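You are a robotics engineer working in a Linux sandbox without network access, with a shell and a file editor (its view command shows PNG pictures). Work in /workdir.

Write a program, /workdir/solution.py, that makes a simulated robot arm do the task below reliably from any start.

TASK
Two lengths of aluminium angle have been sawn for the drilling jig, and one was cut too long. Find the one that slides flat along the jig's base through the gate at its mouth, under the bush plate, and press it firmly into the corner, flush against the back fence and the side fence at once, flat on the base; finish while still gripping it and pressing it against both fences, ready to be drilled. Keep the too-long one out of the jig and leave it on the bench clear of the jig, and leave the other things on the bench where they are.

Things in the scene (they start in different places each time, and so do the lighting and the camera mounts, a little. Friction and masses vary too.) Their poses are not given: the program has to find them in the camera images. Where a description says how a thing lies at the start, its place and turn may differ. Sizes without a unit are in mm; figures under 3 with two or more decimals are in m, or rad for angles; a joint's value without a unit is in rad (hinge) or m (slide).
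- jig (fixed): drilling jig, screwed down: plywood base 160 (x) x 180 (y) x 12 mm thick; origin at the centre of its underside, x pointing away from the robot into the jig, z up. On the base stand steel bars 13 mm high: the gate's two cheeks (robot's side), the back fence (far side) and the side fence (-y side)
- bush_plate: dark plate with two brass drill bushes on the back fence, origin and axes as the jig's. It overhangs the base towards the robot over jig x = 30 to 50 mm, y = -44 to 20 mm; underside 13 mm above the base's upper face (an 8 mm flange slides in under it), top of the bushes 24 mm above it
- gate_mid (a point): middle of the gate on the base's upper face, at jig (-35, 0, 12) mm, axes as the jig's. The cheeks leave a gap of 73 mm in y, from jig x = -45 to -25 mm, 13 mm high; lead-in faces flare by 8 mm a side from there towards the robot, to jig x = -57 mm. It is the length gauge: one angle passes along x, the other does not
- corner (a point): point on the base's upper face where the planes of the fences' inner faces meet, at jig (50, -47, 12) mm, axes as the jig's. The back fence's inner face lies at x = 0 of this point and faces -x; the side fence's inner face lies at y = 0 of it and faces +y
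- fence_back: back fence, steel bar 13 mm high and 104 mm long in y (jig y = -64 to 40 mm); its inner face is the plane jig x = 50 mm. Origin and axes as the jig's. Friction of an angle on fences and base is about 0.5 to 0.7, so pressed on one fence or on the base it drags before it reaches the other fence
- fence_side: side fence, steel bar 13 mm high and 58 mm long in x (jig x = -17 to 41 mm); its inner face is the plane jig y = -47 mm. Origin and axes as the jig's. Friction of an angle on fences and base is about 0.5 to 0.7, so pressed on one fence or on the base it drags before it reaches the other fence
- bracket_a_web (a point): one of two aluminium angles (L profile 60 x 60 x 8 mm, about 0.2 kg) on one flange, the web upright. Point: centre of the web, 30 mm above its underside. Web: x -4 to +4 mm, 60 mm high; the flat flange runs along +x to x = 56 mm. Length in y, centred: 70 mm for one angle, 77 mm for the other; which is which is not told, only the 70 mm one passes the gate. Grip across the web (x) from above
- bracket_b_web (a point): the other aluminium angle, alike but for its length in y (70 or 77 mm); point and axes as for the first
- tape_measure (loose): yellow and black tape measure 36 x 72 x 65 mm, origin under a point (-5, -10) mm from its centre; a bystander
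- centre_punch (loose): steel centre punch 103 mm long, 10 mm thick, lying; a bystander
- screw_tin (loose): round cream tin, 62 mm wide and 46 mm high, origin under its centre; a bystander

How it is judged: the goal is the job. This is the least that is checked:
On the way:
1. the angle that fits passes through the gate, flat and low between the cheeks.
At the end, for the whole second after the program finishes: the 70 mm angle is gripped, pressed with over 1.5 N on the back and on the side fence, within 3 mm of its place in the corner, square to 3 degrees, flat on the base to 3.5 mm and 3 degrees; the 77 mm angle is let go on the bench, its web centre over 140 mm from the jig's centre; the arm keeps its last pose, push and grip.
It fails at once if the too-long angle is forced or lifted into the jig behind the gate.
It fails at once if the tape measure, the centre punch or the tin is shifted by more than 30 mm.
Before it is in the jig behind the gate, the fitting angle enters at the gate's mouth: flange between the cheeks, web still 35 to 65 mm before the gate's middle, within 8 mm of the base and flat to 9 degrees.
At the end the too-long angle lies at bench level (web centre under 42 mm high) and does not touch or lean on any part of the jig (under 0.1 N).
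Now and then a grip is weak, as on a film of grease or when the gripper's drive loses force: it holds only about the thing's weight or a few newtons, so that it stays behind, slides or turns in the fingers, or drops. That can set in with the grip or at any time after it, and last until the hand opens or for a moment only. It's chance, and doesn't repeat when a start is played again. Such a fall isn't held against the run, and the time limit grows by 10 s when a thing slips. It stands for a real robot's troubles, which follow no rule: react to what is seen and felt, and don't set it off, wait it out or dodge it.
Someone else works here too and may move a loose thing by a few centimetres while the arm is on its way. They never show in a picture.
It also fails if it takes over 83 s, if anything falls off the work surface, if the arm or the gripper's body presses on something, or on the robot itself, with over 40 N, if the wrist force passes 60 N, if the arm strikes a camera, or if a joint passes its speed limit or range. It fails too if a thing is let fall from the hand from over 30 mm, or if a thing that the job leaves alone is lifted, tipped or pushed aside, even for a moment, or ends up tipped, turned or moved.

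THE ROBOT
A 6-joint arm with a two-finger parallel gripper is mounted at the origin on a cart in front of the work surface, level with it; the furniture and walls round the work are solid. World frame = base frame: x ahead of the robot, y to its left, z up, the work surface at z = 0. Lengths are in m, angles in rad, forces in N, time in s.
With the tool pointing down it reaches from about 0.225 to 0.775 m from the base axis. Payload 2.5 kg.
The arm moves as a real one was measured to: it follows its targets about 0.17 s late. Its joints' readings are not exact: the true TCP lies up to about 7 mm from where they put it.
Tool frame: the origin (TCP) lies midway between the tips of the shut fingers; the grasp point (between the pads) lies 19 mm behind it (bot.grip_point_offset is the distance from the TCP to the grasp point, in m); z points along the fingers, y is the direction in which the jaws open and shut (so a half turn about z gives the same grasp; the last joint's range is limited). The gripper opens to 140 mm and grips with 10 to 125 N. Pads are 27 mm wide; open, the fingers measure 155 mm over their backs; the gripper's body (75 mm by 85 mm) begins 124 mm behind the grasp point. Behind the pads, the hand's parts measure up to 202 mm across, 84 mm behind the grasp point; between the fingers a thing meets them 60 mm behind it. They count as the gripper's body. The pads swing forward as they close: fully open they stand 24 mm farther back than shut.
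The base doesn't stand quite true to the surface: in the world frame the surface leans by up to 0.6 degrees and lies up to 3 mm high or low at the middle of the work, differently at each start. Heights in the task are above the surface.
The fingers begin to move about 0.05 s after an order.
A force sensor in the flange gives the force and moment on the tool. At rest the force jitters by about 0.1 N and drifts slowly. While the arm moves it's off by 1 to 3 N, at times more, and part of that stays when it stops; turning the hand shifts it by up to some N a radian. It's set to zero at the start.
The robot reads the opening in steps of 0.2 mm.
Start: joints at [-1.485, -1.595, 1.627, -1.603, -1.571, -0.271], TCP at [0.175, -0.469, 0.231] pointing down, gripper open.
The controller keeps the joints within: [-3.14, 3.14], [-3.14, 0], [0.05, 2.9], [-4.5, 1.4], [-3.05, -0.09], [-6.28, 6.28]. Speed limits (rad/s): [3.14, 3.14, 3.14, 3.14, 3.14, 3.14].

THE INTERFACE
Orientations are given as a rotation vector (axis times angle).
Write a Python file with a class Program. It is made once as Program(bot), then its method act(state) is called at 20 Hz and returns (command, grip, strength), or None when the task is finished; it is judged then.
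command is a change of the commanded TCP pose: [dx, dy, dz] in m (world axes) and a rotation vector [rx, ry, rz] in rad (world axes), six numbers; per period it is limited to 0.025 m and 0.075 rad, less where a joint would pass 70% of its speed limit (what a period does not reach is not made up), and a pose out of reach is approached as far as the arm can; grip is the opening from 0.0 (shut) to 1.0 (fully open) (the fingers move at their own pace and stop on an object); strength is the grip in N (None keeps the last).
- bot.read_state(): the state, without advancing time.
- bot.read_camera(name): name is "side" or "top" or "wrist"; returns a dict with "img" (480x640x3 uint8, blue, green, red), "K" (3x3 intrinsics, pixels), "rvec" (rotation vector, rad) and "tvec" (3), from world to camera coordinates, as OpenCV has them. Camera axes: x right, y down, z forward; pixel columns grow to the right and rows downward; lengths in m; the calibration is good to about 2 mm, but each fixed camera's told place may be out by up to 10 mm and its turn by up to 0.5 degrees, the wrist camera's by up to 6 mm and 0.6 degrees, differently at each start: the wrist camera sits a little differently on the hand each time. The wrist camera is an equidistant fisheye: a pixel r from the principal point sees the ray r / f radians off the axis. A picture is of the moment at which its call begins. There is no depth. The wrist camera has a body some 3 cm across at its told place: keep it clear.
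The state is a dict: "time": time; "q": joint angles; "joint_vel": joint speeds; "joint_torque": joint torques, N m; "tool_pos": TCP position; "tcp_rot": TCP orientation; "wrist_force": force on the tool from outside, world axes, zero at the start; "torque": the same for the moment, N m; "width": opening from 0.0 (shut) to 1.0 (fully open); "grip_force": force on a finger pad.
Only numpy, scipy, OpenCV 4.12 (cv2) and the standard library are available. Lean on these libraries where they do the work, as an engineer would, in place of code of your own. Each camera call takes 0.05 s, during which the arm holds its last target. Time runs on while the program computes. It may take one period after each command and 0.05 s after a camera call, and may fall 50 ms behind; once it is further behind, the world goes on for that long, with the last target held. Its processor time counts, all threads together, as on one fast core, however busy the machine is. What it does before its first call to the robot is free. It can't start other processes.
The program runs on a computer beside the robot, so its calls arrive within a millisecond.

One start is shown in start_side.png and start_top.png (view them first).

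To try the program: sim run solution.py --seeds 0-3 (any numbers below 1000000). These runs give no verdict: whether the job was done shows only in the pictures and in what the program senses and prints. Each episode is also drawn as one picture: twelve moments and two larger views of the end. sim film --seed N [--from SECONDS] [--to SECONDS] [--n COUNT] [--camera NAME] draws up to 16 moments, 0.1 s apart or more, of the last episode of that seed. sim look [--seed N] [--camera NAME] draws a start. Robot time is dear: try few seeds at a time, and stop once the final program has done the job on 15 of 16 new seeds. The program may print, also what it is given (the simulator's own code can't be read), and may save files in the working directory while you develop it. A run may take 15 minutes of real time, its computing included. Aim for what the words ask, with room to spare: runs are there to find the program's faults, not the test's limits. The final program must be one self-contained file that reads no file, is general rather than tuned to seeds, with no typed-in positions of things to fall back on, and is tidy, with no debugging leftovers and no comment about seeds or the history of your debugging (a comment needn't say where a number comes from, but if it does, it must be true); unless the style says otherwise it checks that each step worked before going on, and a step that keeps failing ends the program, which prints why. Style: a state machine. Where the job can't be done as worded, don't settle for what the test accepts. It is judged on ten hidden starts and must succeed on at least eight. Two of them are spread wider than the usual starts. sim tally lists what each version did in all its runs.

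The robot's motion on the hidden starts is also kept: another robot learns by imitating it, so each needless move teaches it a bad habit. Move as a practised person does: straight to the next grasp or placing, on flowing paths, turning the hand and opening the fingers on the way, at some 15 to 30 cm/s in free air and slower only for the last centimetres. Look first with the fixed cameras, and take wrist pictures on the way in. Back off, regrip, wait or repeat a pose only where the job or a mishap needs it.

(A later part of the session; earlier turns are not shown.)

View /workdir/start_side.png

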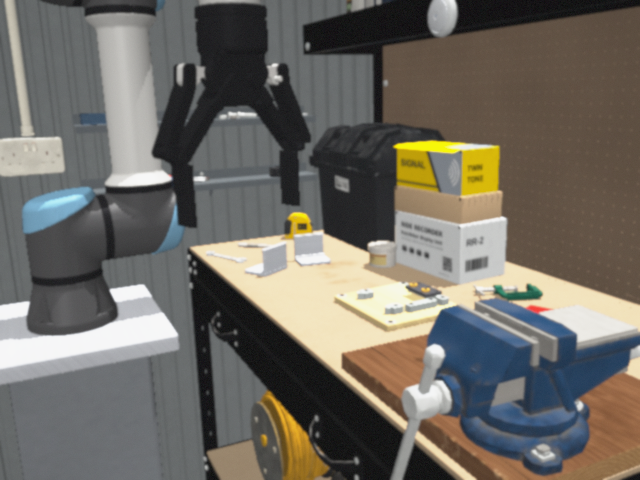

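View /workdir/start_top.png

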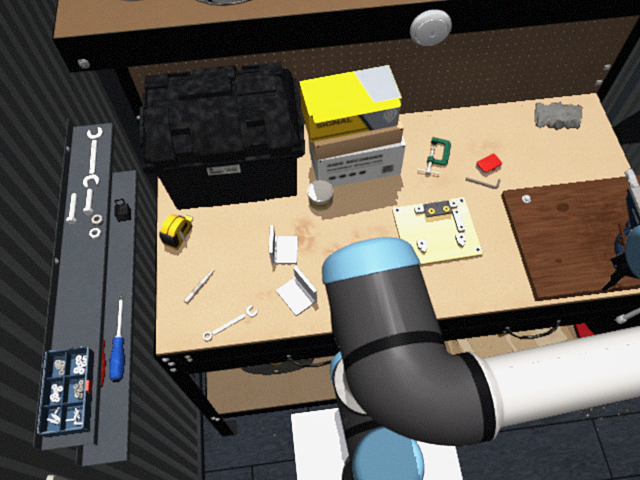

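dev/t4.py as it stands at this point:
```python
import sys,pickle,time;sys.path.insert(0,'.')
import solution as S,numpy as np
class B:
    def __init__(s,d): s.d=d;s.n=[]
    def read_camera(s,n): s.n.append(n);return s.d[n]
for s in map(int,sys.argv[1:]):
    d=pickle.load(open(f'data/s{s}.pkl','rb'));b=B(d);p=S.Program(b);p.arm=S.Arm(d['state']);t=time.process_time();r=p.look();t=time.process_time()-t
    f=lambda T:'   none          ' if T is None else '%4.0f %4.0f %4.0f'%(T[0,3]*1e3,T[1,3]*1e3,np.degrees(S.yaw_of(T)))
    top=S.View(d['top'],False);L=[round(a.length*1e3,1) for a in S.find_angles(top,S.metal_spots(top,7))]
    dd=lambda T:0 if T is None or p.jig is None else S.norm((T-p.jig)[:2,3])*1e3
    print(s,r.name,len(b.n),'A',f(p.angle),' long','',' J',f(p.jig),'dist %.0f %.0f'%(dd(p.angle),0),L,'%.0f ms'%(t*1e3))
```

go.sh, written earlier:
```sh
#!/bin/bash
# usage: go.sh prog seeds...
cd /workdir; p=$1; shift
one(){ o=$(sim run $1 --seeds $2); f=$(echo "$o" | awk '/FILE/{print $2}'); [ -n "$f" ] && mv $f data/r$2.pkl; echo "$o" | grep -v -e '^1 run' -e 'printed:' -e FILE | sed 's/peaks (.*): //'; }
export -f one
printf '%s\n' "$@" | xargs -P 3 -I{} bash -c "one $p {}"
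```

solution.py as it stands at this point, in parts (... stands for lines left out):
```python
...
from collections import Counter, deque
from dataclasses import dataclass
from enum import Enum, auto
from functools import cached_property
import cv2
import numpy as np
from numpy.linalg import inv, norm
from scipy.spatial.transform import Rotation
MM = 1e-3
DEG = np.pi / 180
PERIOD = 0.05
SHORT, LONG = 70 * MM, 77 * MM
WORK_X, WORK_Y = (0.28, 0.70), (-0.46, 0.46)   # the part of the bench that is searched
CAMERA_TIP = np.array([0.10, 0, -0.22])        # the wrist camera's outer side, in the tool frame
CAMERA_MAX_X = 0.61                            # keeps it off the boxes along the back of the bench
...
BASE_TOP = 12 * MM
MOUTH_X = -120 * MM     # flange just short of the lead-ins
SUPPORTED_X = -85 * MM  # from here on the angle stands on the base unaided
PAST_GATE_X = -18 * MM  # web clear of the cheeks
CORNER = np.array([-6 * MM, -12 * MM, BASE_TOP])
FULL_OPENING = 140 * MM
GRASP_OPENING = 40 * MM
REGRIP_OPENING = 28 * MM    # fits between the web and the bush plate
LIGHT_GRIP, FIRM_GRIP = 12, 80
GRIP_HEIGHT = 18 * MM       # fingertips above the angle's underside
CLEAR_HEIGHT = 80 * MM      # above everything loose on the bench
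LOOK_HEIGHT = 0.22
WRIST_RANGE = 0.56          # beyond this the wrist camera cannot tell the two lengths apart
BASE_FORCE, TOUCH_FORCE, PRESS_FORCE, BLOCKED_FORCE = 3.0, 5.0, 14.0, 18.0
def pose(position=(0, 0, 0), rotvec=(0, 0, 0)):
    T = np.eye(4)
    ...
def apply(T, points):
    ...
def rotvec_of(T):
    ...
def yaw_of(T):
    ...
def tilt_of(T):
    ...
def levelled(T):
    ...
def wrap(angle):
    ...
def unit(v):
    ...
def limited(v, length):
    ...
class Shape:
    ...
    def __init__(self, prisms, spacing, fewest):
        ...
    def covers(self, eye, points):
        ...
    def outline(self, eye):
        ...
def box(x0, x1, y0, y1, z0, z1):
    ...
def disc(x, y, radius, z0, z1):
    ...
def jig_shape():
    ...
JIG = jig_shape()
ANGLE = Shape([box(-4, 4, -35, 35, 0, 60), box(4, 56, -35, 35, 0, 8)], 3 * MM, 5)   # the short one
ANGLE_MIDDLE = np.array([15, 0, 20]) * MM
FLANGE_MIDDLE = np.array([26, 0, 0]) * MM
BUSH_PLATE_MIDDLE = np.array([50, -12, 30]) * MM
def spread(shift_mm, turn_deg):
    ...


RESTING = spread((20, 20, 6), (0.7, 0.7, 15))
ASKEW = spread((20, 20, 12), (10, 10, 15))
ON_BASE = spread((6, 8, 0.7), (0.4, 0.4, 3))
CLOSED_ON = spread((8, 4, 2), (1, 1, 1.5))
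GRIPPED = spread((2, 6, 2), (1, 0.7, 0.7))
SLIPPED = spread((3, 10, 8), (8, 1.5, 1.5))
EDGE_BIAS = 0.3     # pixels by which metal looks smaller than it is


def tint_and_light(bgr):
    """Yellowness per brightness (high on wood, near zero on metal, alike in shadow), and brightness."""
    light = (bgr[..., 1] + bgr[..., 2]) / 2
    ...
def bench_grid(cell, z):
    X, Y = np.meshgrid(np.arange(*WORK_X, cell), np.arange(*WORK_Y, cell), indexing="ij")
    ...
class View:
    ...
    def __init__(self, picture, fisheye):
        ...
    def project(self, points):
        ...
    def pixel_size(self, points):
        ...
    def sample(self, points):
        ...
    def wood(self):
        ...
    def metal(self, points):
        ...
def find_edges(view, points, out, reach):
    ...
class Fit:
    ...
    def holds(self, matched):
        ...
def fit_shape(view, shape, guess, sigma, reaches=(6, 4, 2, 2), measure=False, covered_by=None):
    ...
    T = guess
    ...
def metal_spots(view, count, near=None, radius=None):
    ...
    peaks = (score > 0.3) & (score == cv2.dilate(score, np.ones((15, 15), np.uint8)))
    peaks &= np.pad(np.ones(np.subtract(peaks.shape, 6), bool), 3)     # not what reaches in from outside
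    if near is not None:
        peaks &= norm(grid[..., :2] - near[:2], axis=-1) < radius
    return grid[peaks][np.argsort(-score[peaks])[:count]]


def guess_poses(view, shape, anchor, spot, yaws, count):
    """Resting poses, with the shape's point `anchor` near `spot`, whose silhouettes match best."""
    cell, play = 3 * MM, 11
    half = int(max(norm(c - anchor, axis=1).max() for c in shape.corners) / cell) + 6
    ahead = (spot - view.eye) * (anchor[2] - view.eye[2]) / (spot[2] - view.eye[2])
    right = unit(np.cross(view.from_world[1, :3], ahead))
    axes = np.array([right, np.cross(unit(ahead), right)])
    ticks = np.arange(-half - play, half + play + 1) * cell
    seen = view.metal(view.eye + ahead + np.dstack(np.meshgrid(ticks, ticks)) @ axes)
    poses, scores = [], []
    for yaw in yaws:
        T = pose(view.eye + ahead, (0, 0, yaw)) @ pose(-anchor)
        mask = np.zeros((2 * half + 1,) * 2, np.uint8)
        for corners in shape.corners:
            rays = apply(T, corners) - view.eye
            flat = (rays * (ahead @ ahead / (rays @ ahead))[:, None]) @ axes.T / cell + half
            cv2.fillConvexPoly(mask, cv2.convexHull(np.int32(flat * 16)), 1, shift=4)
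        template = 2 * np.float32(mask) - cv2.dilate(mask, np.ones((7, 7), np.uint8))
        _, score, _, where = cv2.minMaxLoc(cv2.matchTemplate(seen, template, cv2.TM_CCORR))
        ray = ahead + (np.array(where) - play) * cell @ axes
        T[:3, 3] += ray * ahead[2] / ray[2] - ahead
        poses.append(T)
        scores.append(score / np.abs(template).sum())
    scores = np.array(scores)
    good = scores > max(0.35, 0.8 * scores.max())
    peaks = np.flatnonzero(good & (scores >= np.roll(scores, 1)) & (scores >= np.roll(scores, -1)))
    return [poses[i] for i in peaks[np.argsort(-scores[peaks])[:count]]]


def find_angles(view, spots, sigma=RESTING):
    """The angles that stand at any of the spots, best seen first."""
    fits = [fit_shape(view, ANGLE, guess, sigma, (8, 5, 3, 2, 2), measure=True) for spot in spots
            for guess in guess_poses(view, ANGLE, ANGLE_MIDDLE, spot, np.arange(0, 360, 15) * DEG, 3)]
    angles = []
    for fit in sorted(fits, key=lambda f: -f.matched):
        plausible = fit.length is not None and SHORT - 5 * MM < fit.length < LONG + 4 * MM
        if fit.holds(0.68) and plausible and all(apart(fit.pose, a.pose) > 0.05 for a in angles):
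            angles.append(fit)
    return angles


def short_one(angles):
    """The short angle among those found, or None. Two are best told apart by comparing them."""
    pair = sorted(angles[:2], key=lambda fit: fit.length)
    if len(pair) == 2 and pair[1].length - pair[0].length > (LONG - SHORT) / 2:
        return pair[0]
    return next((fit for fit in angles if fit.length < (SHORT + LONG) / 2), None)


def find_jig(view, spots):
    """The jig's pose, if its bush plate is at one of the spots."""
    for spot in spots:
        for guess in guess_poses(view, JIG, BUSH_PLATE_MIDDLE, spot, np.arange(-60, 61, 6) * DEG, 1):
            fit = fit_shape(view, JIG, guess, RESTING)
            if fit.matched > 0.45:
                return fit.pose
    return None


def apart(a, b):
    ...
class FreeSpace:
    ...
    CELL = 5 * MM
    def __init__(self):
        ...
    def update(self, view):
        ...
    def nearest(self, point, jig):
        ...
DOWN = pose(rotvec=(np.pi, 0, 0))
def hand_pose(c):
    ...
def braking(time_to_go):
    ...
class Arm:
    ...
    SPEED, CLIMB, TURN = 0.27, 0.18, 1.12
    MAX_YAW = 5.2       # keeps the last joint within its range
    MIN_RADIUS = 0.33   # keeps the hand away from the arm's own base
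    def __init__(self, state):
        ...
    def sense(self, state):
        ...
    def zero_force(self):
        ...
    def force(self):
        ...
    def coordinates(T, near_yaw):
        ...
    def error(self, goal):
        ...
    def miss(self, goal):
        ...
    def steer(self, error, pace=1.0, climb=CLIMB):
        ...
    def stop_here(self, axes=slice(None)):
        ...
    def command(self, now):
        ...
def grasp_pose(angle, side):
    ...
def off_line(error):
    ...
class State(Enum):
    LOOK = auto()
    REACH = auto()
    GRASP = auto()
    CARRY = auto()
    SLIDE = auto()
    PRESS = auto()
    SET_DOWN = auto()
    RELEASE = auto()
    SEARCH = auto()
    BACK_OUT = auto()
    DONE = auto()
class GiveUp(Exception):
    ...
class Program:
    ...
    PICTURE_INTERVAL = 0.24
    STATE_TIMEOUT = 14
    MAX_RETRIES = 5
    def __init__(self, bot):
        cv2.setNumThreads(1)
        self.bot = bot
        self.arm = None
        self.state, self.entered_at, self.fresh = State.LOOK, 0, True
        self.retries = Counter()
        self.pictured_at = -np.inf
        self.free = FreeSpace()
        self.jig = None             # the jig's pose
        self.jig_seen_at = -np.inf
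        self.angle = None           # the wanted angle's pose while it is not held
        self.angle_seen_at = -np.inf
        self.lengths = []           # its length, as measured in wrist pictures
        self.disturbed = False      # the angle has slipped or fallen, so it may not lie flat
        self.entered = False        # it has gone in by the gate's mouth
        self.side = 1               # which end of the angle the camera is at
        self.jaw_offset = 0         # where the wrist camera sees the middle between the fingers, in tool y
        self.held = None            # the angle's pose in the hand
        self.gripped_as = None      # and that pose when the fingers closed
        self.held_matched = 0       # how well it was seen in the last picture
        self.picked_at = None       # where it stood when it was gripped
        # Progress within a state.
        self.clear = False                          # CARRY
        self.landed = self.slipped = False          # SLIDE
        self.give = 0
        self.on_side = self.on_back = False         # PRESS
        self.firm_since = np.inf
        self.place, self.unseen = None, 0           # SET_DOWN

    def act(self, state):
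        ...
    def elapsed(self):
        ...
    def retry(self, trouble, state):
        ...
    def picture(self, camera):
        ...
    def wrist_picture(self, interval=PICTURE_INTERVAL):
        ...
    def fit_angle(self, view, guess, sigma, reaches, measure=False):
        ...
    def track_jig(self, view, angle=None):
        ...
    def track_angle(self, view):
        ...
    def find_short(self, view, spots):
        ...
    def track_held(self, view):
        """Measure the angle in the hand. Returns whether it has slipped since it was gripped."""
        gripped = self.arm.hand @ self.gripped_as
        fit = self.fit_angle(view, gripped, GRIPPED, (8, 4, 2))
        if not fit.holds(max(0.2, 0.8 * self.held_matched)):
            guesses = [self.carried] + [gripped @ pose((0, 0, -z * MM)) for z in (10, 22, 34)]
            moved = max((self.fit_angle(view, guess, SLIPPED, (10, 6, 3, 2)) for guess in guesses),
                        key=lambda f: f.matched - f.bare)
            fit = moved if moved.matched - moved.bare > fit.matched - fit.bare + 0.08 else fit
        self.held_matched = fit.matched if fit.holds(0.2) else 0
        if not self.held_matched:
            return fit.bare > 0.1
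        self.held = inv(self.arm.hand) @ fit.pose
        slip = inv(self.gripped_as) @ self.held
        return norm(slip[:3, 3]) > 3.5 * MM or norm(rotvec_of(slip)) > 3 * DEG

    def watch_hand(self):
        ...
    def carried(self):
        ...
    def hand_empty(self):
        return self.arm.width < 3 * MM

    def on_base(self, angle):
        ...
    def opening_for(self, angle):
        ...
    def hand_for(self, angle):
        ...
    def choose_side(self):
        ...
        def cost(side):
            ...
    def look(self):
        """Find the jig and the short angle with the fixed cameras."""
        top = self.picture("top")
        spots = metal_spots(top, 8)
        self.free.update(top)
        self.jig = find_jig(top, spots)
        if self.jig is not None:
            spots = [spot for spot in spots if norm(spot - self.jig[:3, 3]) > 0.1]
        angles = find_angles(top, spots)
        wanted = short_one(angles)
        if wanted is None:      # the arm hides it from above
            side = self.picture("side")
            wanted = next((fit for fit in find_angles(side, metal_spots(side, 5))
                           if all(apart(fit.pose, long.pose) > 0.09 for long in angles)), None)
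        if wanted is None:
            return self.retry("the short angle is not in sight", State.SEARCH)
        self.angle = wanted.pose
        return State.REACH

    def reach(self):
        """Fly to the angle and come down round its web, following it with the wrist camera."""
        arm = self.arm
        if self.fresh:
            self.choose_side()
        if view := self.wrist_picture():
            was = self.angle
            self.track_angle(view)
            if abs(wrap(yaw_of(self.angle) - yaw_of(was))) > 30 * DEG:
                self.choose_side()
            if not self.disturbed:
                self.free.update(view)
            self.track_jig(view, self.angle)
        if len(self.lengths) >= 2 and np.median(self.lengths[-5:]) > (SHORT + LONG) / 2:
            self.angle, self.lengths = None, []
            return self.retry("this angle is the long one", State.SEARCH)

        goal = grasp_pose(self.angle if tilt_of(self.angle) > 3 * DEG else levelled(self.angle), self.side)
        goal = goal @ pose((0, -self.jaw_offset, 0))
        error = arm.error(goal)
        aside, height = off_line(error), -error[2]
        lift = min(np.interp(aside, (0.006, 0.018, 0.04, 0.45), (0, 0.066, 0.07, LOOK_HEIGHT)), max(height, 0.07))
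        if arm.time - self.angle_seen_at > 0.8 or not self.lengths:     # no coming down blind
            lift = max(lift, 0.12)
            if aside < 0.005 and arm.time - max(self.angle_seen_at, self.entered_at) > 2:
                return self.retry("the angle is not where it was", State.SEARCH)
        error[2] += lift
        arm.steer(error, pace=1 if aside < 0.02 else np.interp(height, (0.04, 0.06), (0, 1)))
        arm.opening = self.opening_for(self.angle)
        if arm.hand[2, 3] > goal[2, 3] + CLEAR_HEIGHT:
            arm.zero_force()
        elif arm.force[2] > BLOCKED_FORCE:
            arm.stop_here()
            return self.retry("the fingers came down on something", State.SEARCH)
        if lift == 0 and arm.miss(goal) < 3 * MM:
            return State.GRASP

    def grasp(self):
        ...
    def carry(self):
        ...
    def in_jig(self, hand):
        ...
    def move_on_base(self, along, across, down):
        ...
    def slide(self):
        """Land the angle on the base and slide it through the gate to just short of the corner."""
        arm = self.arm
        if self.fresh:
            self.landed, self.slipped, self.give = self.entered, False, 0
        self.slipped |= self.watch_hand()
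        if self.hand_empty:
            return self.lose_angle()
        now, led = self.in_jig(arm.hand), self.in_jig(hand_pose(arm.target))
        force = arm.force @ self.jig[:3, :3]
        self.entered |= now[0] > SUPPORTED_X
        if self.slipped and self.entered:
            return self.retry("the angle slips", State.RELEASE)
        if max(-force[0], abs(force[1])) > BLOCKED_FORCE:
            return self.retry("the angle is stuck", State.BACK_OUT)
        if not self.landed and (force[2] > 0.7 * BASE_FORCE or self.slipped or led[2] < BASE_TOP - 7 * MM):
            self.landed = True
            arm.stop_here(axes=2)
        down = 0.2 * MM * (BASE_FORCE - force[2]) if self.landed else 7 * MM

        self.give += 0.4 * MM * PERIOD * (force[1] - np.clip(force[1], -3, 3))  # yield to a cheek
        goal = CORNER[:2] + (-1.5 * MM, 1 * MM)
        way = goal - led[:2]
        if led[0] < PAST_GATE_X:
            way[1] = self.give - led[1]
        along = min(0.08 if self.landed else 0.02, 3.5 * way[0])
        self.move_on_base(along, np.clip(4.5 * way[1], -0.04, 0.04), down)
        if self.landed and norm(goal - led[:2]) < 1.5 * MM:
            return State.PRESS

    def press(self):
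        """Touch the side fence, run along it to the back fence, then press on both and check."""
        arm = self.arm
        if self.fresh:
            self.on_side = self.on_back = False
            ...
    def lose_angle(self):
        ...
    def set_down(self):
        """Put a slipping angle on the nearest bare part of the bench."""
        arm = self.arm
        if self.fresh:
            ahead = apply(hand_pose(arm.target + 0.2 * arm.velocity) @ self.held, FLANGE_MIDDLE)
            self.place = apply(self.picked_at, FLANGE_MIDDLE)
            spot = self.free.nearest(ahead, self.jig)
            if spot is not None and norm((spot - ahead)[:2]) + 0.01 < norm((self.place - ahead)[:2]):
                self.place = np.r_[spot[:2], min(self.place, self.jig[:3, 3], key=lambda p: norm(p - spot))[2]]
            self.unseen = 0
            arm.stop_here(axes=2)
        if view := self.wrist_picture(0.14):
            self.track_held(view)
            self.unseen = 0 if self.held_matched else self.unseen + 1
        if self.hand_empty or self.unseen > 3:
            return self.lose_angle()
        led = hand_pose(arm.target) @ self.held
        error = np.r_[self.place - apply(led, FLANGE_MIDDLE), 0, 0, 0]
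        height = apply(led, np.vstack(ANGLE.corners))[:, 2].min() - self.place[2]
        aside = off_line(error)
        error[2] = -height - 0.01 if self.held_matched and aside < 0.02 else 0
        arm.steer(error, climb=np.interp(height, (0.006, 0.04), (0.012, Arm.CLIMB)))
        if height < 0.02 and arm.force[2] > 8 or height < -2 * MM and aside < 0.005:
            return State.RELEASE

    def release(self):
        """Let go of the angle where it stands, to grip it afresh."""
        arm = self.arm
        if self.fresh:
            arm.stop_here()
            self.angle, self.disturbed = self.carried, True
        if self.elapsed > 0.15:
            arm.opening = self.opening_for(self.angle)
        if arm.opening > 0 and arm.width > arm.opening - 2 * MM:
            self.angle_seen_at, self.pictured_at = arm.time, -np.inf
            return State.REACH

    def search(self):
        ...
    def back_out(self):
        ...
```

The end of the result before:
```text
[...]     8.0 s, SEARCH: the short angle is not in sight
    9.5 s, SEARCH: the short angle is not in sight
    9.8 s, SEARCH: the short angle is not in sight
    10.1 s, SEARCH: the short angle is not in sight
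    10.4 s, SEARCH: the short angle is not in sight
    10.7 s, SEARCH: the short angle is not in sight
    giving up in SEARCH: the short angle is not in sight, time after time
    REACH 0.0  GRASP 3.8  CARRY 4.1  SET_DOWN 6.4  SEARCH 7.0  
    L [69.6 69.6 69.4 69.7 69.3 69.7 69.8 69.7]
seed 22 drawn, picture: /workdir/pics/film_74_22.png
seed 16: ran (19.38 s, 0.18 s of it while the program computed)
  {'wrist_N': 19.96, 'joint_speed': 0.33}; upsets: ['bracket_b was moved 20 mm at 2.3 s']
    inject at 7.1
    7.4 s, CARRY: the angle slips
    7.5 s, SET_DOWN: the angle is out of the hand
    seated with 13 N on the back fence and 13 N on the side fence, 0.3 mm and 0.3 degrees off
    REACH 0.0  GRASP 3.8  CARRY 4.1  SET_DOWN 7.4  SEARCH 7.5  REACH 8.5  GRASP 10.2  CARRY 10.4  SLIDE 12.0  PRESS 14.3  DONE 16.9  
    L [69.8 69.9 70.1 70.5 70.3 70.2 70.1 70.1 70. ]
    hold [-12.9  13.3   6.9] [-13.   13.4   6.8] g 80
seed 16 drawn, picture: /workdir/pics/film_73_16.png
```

```bash
cd /workdir; OMP_NUM_THREADS=1 python3 - <<'E'
import sys,pickle,time;sys.path[:0]=['.','dev']
import solution as S,numpy as np,cv2,ld
ims=[]
for k in (14,22):
    log,pics=ld.load(k);w=[p for p in pics if p[0]=='wrist']
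    a=[p for p in w if p[1]['time']>{14:9.0,22:7.9}[k]][0]
    ims.append(np.hstack([a[2]['img'],w[-1][2]['img']]))
cv2.imwrite('pics/m0.png',np.vstack(ims))
ims=[]
for s in (27,29,43,44,28,34,36,38):
    d=pickle.load(open(f'data/s{s}.pkl','rb'));n='side' if s in(27,29,43,44) else 'top';v=S.View(d[n],False);print(s)
    im=cv2.resize(d[n]['img'],None,fx=2,fy=2)
    for p in S.metal_spots(v,12):
        cv2.circle(im,tuple(np.int32(v.project(p)*2)),4,(255,0,0),-1)
        if n=='top':
            g=S.guess_poses(v,S.JIG,S.BUSH_PLATE_MIDDLE,p,np.arange(-60,61,6)*S.DEG,1)
            print('  ',p.round(3),['%.2f'%S.fit_shape(v,S.JIG,x,S.RESTING).matched for x in g])
        else:
            fs=[S.fit_shape(v,S.ANGLE,g,S.RESTING,(8,5,3,2,2),True) for g in S.guess_poses(v,S.ANGLE,S.ANGLE_MIDDLE,p,np.arange(0,360,15)*S.DEG,3)]
            print('  ',p.round(3),['%.2f b%.2f %s %s'%(f.matched,f.bare,f.length and round(f.length*1e3),(f.pose[:2,3]*1e3).round()) for f in fs])
    ims.append({'top':im[340:700,400:1060],'side':im[380:740,300:960]}[n])
cv2.imwrite('pics/m1.png',np.vstack([np.hstack(ims[i:i+2]) for i in range(0,8,2)]))
E
```

View /workdir/pics/m0.png

View /workdir/pics/m1.png

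```text
27
   [ 0.425 -0.045  0.02 ] ['0.96 b0.00 None [481.  12.]']
   [ 0.44  -0.185  0.02 ] []
   [ 0.43  -0.285  0.02 ] []
   [ 0.52  -0.285  0.02 ] ['0.27 b0.52 None [ 512. -233.]']
   [0.365 0.085 0.02 ] ['0.73 b0.00 75 [389. 197.]', '0.58 b0.04 None [376. 153.]', '0.47 b0.20 None [382. 141.]']
   [0.42 0.29 0.02] ['0.60 b0.07 None [375. 149.]', '0.72 b0.00 74 [385. 184.]', '0.36 b0.23 None [395. 182.]']
   [0.535 0.13  0.02 ] ['0.96 b0.00 None [478.   7.]', '0.42 b0.27 None [483.  17.]']
   [0.67 0.4  0.02] ['0.16 b0.01 None [724. 528.]', '0.21 b0.13 None [722. 530.]', '0.30 b0.01 None [733. 524.]']
   [0.55  0.395 0.02 ] ['0.31 b0.00 None [582. 525.]', '0.46 b0.06 None [567. 466.]']
   [0.465 0.115 0.02 ] ['0.96 b0.00 None [477.   5.]', '0.48 b0.41 None [438.  41.]', '0.41 b0.27 None [486.  24.]']
   [ 0.66  -0.025  0.02 ] ['0.14 b0.01 None [729.  42.]', '0.19 b0.01 None [686.   1.]']
   [ 0.63 -0.35  0.02] ['0.27 b0.05 None [ 621. -378.]']
29
   [ 0.455 -0.095  0.02 ] ['0.44 b0.15 None [506. -46.]']
   [ 0.515 -0.17   0.02 ] []
   [ 0.59 -0.27  0.02] []
   [0.42 0.14 0.02] ['0.77 b0.00 76 [448. 183.]', '0.59 b0.03 80 [468. 234.]']
   [0.345 0.025 0.02 ] []
   [ 0.505 -0.26   0.02 ] []
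   [0.66  0.385 0.02 ] []
   [0.565 0.065 0.02 ] ['0.96 b0.00 None [508. -42.]']
   [0.335 0.12  0.02 ] []
   [0.37 0.28 0.02] []
   [0.35 0.38 0.02] ['0.18 b0.01 None [363. 505.]', '0.23 b0.00 None [361. 457.]']
   [ 0.655 -0.34   0.02 ] []
43
   [ 0.495 -0.125  0.02 ] ['0.96 b0.00 None [504. -55.]']
   [0.475 0.065 0.02 ] ['0.59 b0.07 72 [490. 130.]', '0.89 b0.00 76 [504. 160.]']
   [ 0.52  -0.215  0.02 ] []
   [ 0.535 -0.305  0.02 ] []
   [ 0.38 -0.01  0.02] []
   [0.555 0.275 0.02 ] ['0.89 b0.00 75 [504. 159.]', '0.59 b0.07 73 [492. 135.]']
   [0.515 0.19  0.02 ] ['0.89 b0.00 76 [505. 161.]', '0.59 b0.07 72 [491. 132.]']
   [ 0.62 -0.28  0.02] []
   [0.35  0.075 0.02 ] []
   [0.545 0.37  0.02 ] ['0.28 b0.01 None [543. 433.]', '0.31 b0.05 None [585. 481.]']
   [0.41 0.35 0.02] ['0.17 b0.00 None [408. 475.]', '0.22 b0.00 None [404. 425.]']
   [0.67  0.235 0.02 ] []
44
   [ 0.39  -0.055  0.02 ] ['0.93 b0.01 None [440. -12.]']
   [0.43 0.19 0.02] ['0.41 b0.01 None [431. 279.]', '0.48 b0.08 None [484. 256.]', '0.55 b0.07 70 [470. 294.]']
   [0.64 0.36 0.02] ['0.37 b0.22 60 [694. 486.]', '0.27 b0.25 None [692. 485.]', '0.39 b0.23 None [684. 465.]']
   [ 0.525 -0.225  0.02 ] []
   [ 0.435 -0.145  0.02 ] []
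   [0.335 0.075 0.02 ] []
   [ 0.335 -0.01   0.02 ] []
   [0.51  0.355 0.02 ] ['0.59 b0.00 None [438. 279.]', '0.47 b0.08 None [482. 252.]', '0.41 b0.04 None [560. 467.]']
   [0.345 0.335 0.02 ] ['0.17 b0.00 None [356. 458.]', '0.21 b0.00 None [348. 400.]']
   [ 0.655 -0.355  0.02 ] []
28
   [0.42  0.145 0.02 ] ['0.09']
   [0.425 0.335 0.02 ] ['0.16']
   [0.66 0.05 0.02] []
   [ 0.45 -0.15  0.02] []
   [ 0.335 -0.16   0.02 ] []
   [0.43  0.025 0.02 ] []
   [0.32 0.01 0.02] []
   [ 0.51 -0.16  0.02] []
34
   [0.535 0.24  0.02 ] ['0.17']
   [0.66  0.025 0.02 ] []
   [0.5   0.005 0.02 ] []
   [ 0.54 -0.27  0.02] []
   [ 0.38 -0.01  0.02] []
   [ 0.395 -0.15   0.02 ] []
   [ 0.48  -0.165  0.02 ] []
36
   [0.535 0.06  0.02 ] ['0.10']
   [0.405 0.275 0.02 ] ['0.07']
   [0.65  0.035 0.02 ] []
   [ 0.54 -0.16  0.02] []
   [0.405 0.005 0.02 ] []
   [ 0.42  -0.165  0.02 ] []
   [ 0.485 -0.195  0.02 ] []
38
   [0.44 0.16 0.02] ['0.14']
   [0.675 0.04  0.02 ] []
   [0.54 0.09 0.02] []
   [ 0.545 -0.18   0.02 ] []
   [0.435 0.03  0.02 ] []
   [ 0.45 -0.15  0.02] []
   [ 0.335 -0.16   0.02 ] []
   [ 0.455 -0.22   0.02 ] []
```

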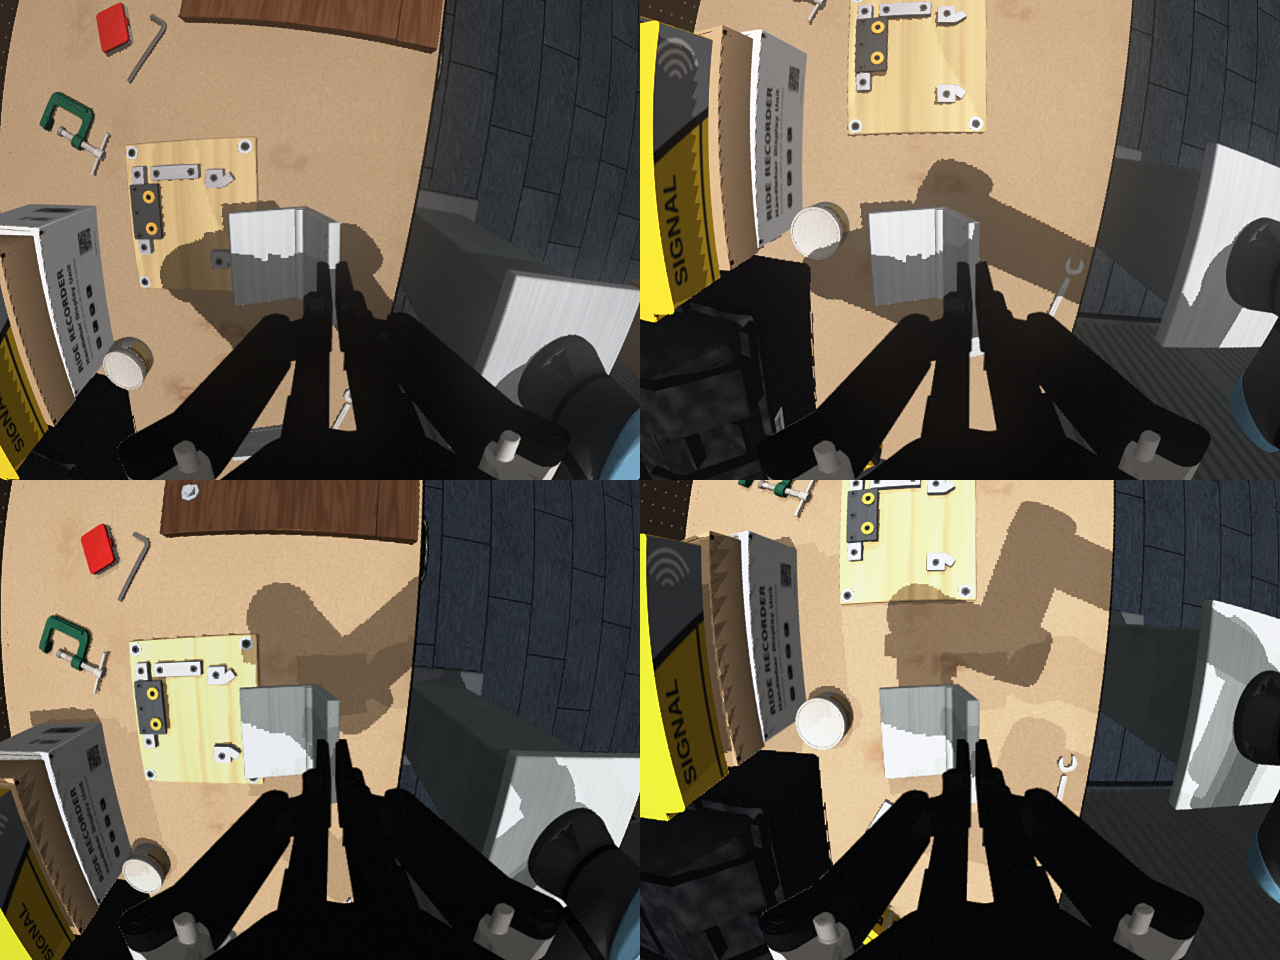

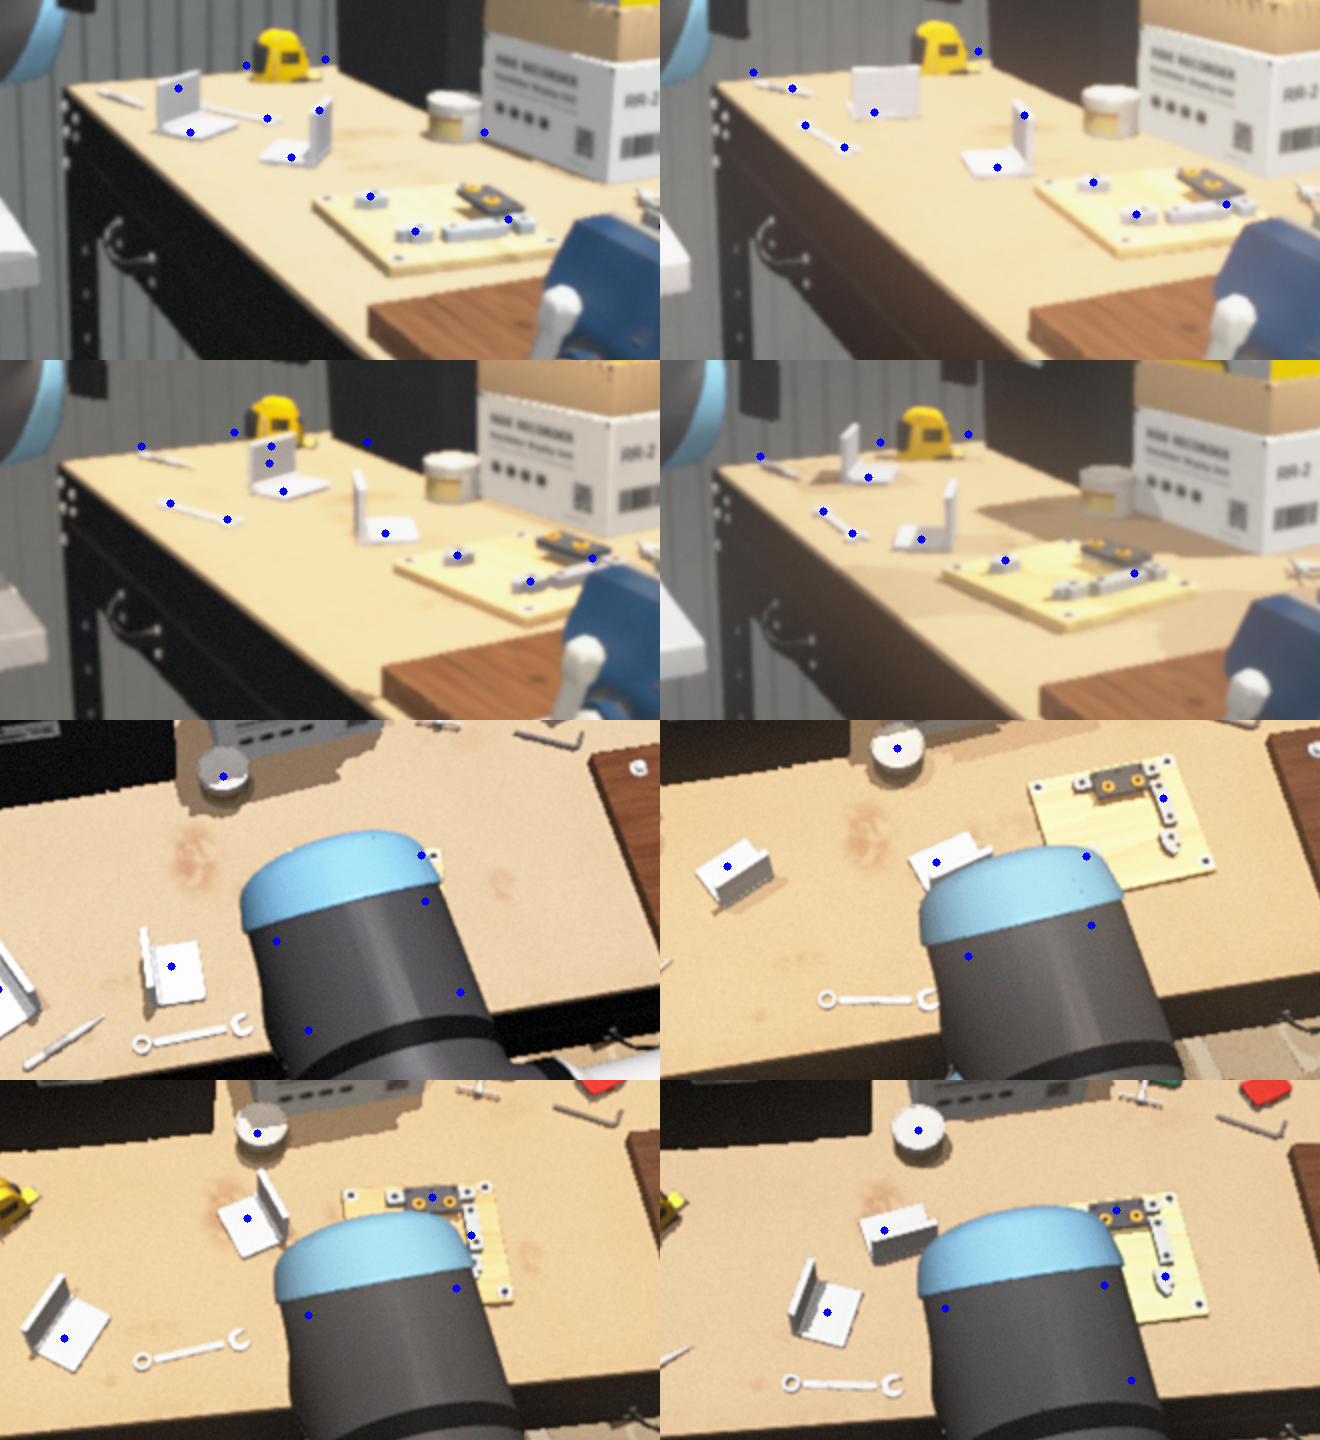

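```bash
cd /workdir; python3 - <<'E'
s=open('solution.py').read()
def R(a,b,n=1):
    global s
    assert s.count(a)==n,(a,s.count(a))
    s=s.replace(a,b)
R("SLIPPED = spread((3, 10, 8), (8, 1.5, 1.5))","SLIPPED = spread((6, 10, 8), (8, 5, 1.5))")
R("""            guesses = [self.carried] + [gripped @ pose((0, 0, -z * MM)) for z in (10, 22, 34)]
""","""            by_the_tip = gripped @ pose((0, 0, GRIP_HEIGHT), (0, 7 * DEG, 0)) @ pose((0, 0, -56 * MM))
            guesses = [self.carried, by_the_tip] + [gripped @ pose((0, 0, -z * MM)) for z in (10, 22, 34)]
""")
R("def guess_poses(view, shape, anchor, spot, yaws, count):","def guess_poses(view, shape, anchor, spot, within, yaws, count):")
R("with the shape's point `anchor` near `spot`, whose","with the shape's point `anchor` `within` reach of `spot`, whose")
R("    cell, play = 3 * MM, 11\n","    cell = 3 * MM\n    play = round(within / cell)\n")
R("ANGLE_MIDDLE, spot, np.arange","ANGLE_MIDDLE, spot, 0.033, np.arange")
R("BUSH_PLATE_MIDDLE, spot, np.arange","BUSH_PLATE_MIDDLE, spot, 0.066, np.arange")
R("if its bush plate is at one of the spots","if its bush plate is near one of the spots")
R("plausible = fit.length is not None and SHORT","plausible = fit.length is None or SHORT")
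R("""    pair = sorted(angles[:2]""","""    angles = [fit for fit in angles if fit.length is not None]
    pair = sorted(angles[:2]""")
R("""        if wanted is None:      # the arm hides it from above
            side = self.picture("side")
            wanted = next((fit for fit in find_angles(side, metal_spots(side, 5))
                           if all(apart(fit.pose, long.pose) > 0.09 for long in angles)), None)
""","""        if wanted is None:      # the arm hides it from above: take the one that is not known to be long
            side = self.picture("side")
            wanted = next((fit for fit in find_angles(side, metal_spots(side, 8))
                           if all(apart(fit.pose, seen.pose) > 0.09 for seen in angles if seen.length)), None)
""")
R("self.place, self.unseen = None, 0           # SET_DOWN","self.place = None                           # SET_DOWN")
a=s.index("            self.unseen = 0\n"); b=s.index("    def release(self)")
s=s[:a]+'''            arm.stop_here(axes=2)
        if view := self.wrist_picture(0.14):
            self.track_held(view)
        if self.hand_empty:
            return self.lose_angle()
        led = hand_pose(arm.target) @ self.held
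        error = np.r_[self.place - apply(led, FLANGE_MIDDLE), 0, 0, 0]
        aside = off_line(error)
        # Unseen, it may hang as low as by the very top of its web.
        lowest = apply(led, np.vstack(ANGLE.corners))[:, 2].min() if self.held_matched else arm.target[2] - 0.065
        height, hand_height = lowest - self.place[2], arm.target[2] - self.place[2]
        error[2] = GRIP_HEIGHT - 6 * MM - hand_height if aside < 0.02 else 0
        arm.steer(error, climb=np.interp(height, (0.006, 0.04), (0.012, Arm.CLIMB)))
        arrived = (height if self.held_matched else hand_height - GRIP_HEIGHT) < -2 * MM and aside < 0.005
        if arrived or (height < 0.02 and arm.force[2] > 8):
            return State.RELEASE

'''+s[b:]
R("            self.angle_seen_at, self.pictured_at = arm.time, -np.inf\n","            self.angle_seen_at = arm.time - PERIOD if self.held_matched else -np.inf\n            self.pictured_at = -np.inf\n")
R("        if lift == 0 and arm.miss(goal) < 3 * MM:","        if lift == 0 and arm.miss(goal) < 3 * MM and self.angle_seen_at >= self.entered_at:")
open('solution.py','w').write(s)
E
export OMP_NUM_THREADS=1 OPENBLAS_NUM_THREADS=1; python3 dev/t4.py $(seq 0 47) | sed 's/np.float64//g' | awk '$3==2 || /none/'; python3 - <<'E'
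import sys;sys.path[:0]=['.','dev']
import solution as S,numpy as np,ld
np.set_printoptions(precision=1,suppress=True)
for k,t0 in ((14,7.2),(22,6.2)):
    log,pics=ld.load(k);r=[r for r in log if r['st']['time']<t0][-1]
    p=S.Program(None);p.jig=r['jig'];p.held=r['held'];p.gripped_as=r['ga'];p.held_matched=r['hm']
    for n,st,c in pics:
        if n=='wrist' and t0<st['time']<t0+2:
            p.arm=S.Arm(st);sl=p.track_held(S.View(c,True));D=S.inv(p.gripped_as)@p.held
            print(k,round(st['time'],2),sl,round(p.held_matched,2),D[:3,3]*1e3,np.degrees(S.rotvec_of(D)),round(st['width']*140,1))
E
```

```text
0 REACH 2 A  468  -33   36  long   J  546 -241  -11 dist 222 0 [(76.7)] 367 ms
1 REACH 2 A  463  -63   24  long   J  539 -202   11 dist 159 0 [(75.4)] 333 ms
7 REACH 2 A  438  -14 -149  long   J  546 -214   -6 dist 227 0 [(76.4)] 317 ms
27 REACH 2 A  481   12  142  long   J  484 -235   -4 dist 247 0 [(76.1)] 337 ms
28 REACH 1 A  418  169  -91  long   J    none           dist 0 0 [(76.8), (70.4)] 387 ms
29 REACH 2 A  508  -42  165  long   J  545 -215   -5 dist 177 0 [(75.9)] 340 ms
36 REACH 1 A  543   30  109  long   J    none           dist 0 0 [(76.1), (70.1)] 339 ms
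37 REACH 2 A  476   29  -96  long   J  578 -158    5 dist 213 0 [(75.7)] 345 ms
38 REACH 1 A  457  186 -110  long   J    none           dist 0 0 [(69.6), (75.7)] 374 ms
14 7.45 True 0.75 [  8.4  -1.6 -35.5] [-0.5 -8.8  0.2] 9.1
14 7.6 True 0.71 [ 23.9  -1.6 -29.4] [ -0.3 -24.9  -0.1] 4.3
14 7.75 True 0.7 [ 21.   -1.7 -30.7] [ -0.4 -21.7  -0. ] 4.1
14 7.9 True 0.7 [ 20.9  -1.8 -30.7] [ -0.6 -21.6   0. ] 4.1
14 8.05 True 0.7 [ 21.   -1.9 -30.7] [ -0.6 -21.6   0.1] 4.1
14 8.35 True 0.7 [ 21.   -1.7 -30.9] [ -0.5 -21.7   0. ] 4.1
14 8.6 True 0.72 [ 20.9  -1.6 -30.9] [ -0.4 -21.5  -0.1] 4.1
14 8.85 True 0.72 [ 20.9  -1.5 -30.9] [ -0.4 -21.6  -0.1] 4.1
14 9.1 True 0.73 [ 20.9  -1.6 -31. ] [ -0.4 -21.6  -0.2] 4.1
22 6.38 True 0.73 [ -0.5  -1.5 -32.4] [-0.9  0.1  0.4] 9.1
22 6.53 True 0 [ -0.5  -1.5 -32.4] [-0.9  0.1  0.4] 9.1
22 6.67 True 0.71 [ 12.1  -3.2 -34.1] [ -0.8 -12.3  -0. ] 4.1
22 6.83 True 0.71 [ 12.   -3.  -34.7] [ -0.7 -12.4  -0.1] 4.1
22 6.97 True 0.72 [ 12.   -3.1 -34.7] [ -0.8 -12.5  -0. ] 4.1
22 7.28 True 0.72 [ 12.   -3.  -34.6] [ -0.7 -12.4  -0.1] 4.1
22 7.53 True 0.7 [ 12.   -2.9 -34.8] [ -0.6 -12.3  -0.1] 4.1
22 7.78 True 0.7 [ 12.   -2.9 -34.8] [ -0.7 -12.4  -0.1] 4.1
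22 8.03 True 0.69 [ 12.   -2.9 -35. ] [ -0.6 -12.3  -0.1] 4.1
Traceback (most recent call last):
  File "/workdir/dev/t4.py", line 9, in <module>
    top=S.View(d['top'],False);L=[round(a.length*1e3,1) for a in S.find_angles(top,S.metal_spots(top,7))]
                                        ~~~~~~~~^~~~
TypeError: unsupported operand type(s) for *: 'NoneType' and 'float'
```

```bash
cd /workdir; sed -i 's/return self.arm.width < 3 \* MM/return self.arm.width < 1.5 * MM/' solution.py; sed -i 's/round(a.length\*1e3,1)/round((a.length or 0)*1e3,1)/' dev/t4.py; OMP_NUM_THREADS=1 OPENBLAS_NUM_THREADS=1 python3 dev/t4.py $(seq 38 47) | sed 's/np.float64//g' | awk '$3==2 || /none/'; (dev/go.sh dev/f_edge.py 22 44 &  dev/go.sh dev/wrap.py 28; wait)
```

```text
38 REACH 1 A  457  186 -110  long   J    none           dist 0 0 [(69.6), (75.7)] 393 ms
42 REACH 2 A  523  135  -58  long   J  567 -126    4 dist 264 0 [(76.9), 0.0] 372 ms
43 REACH 2 A  504  -55  -24  long   J  561 -241    8 dist 195 0 [(76.0)] 345 ms
44 REACH 2 A  440  -12  151  long   J  489 -171   11 dist 166 0 [(76.5)] 314 ms
47 REACH 2 A  487   54  -76  long   J  480 -266   -9 dist 319 0 [(77.3)] 374 ms
seed 28: ran (14.22 s, 0.57 s of it while the program computed)
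  {'wrist_N': 20.91, 'joint_speed': 0.52}
    seated with 12 N on the back fence and 13 N on the side fence, 0.3 mm and 0.7 degrees off
    REACH 0.0  GRASP 4.3  CARRY 4.5  SLIDE 7.2  PRESS 9.4  DONE 11.8  
    L [70.9 70.6 70.  69.9 69.3 69.3 69.4]
    hold [-13.4  14.2   7.4] [-13.3  14.    7.3] g 79
seed 28 drawn, picture: /workdir/pics/film_75_28.png
seed 22: ran (24.29 s, 0.19 s of it while the program computed)
  {'wrist_N': 18.88, 'joint_speed': 0.29}
    inject at 6.2
    6.4 s, CARRY: the angle slips
    15.7 s, PRESS: the angle slips
    16.7 s, PRESS: the angle slips
    19.3 s, PRESS: the angle slips
    seated with 13 N on the back fence and 13 N on the side fence, 0.1 mm and 1.0 degrees off
    REACH 0.0  GRASP 3.8  CARRY 4.1  SET_DOWN 6.4  RELEASE 7.6  REACH 8.0  GRASP 8.7  CARRY 8.9  SLIDE 10.4  PRESS 12.8  RELEASE 15.7  REACH 16.0  GRASP 16.2  PRESS 16.4  RELEASE 16.7  GRASP 17.0  PRESS 17.3  RELEASE 19.3  REACH 19.6  GRASP 19.8  PRESS 20.1  DONE 21.8  
    L [69.6 69.6 69.5 69.7 69.3 69.6 69.7 69.8]
    hold [-12.5  13.    7. ] [-12.4  13.2   6.6] g 79
seed 22 drawn, picture: /workdir/pics/film_77_22.png
seed 44: ran (20.83 s, 0.23 s of it while the program computed)
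  {'wrist_N': 19.09, 'joint_speed': 0.4}
    inject at 6.6
    6.8 s, CARRY: the angle slips
    7.0 s, SET_DOWN: the angle is out of the hand
    seated with 12 N on the back fence and 12 N on the side fence, 0.3 mm and 1.1 degrees off
    REACH 0.0  GRASP 3.5  CARRY 3.8  SET_DOWN 6.8  SEARCH 7.0  REACH 8.0  GRASP 9.6  CARRY 9.9  SLIDE 13.6  PRESS 15.8  DONE 18.4  
    L [70.  69.5 69.5 70.8 73.1 71.1 70.5 70.6 70.6]
    hold [-12.5  12.8   6.9] [-12.7  13.1   6.4] g 79
seed 44 drawn, picture: /workdir/pics/film_76_44.png
```

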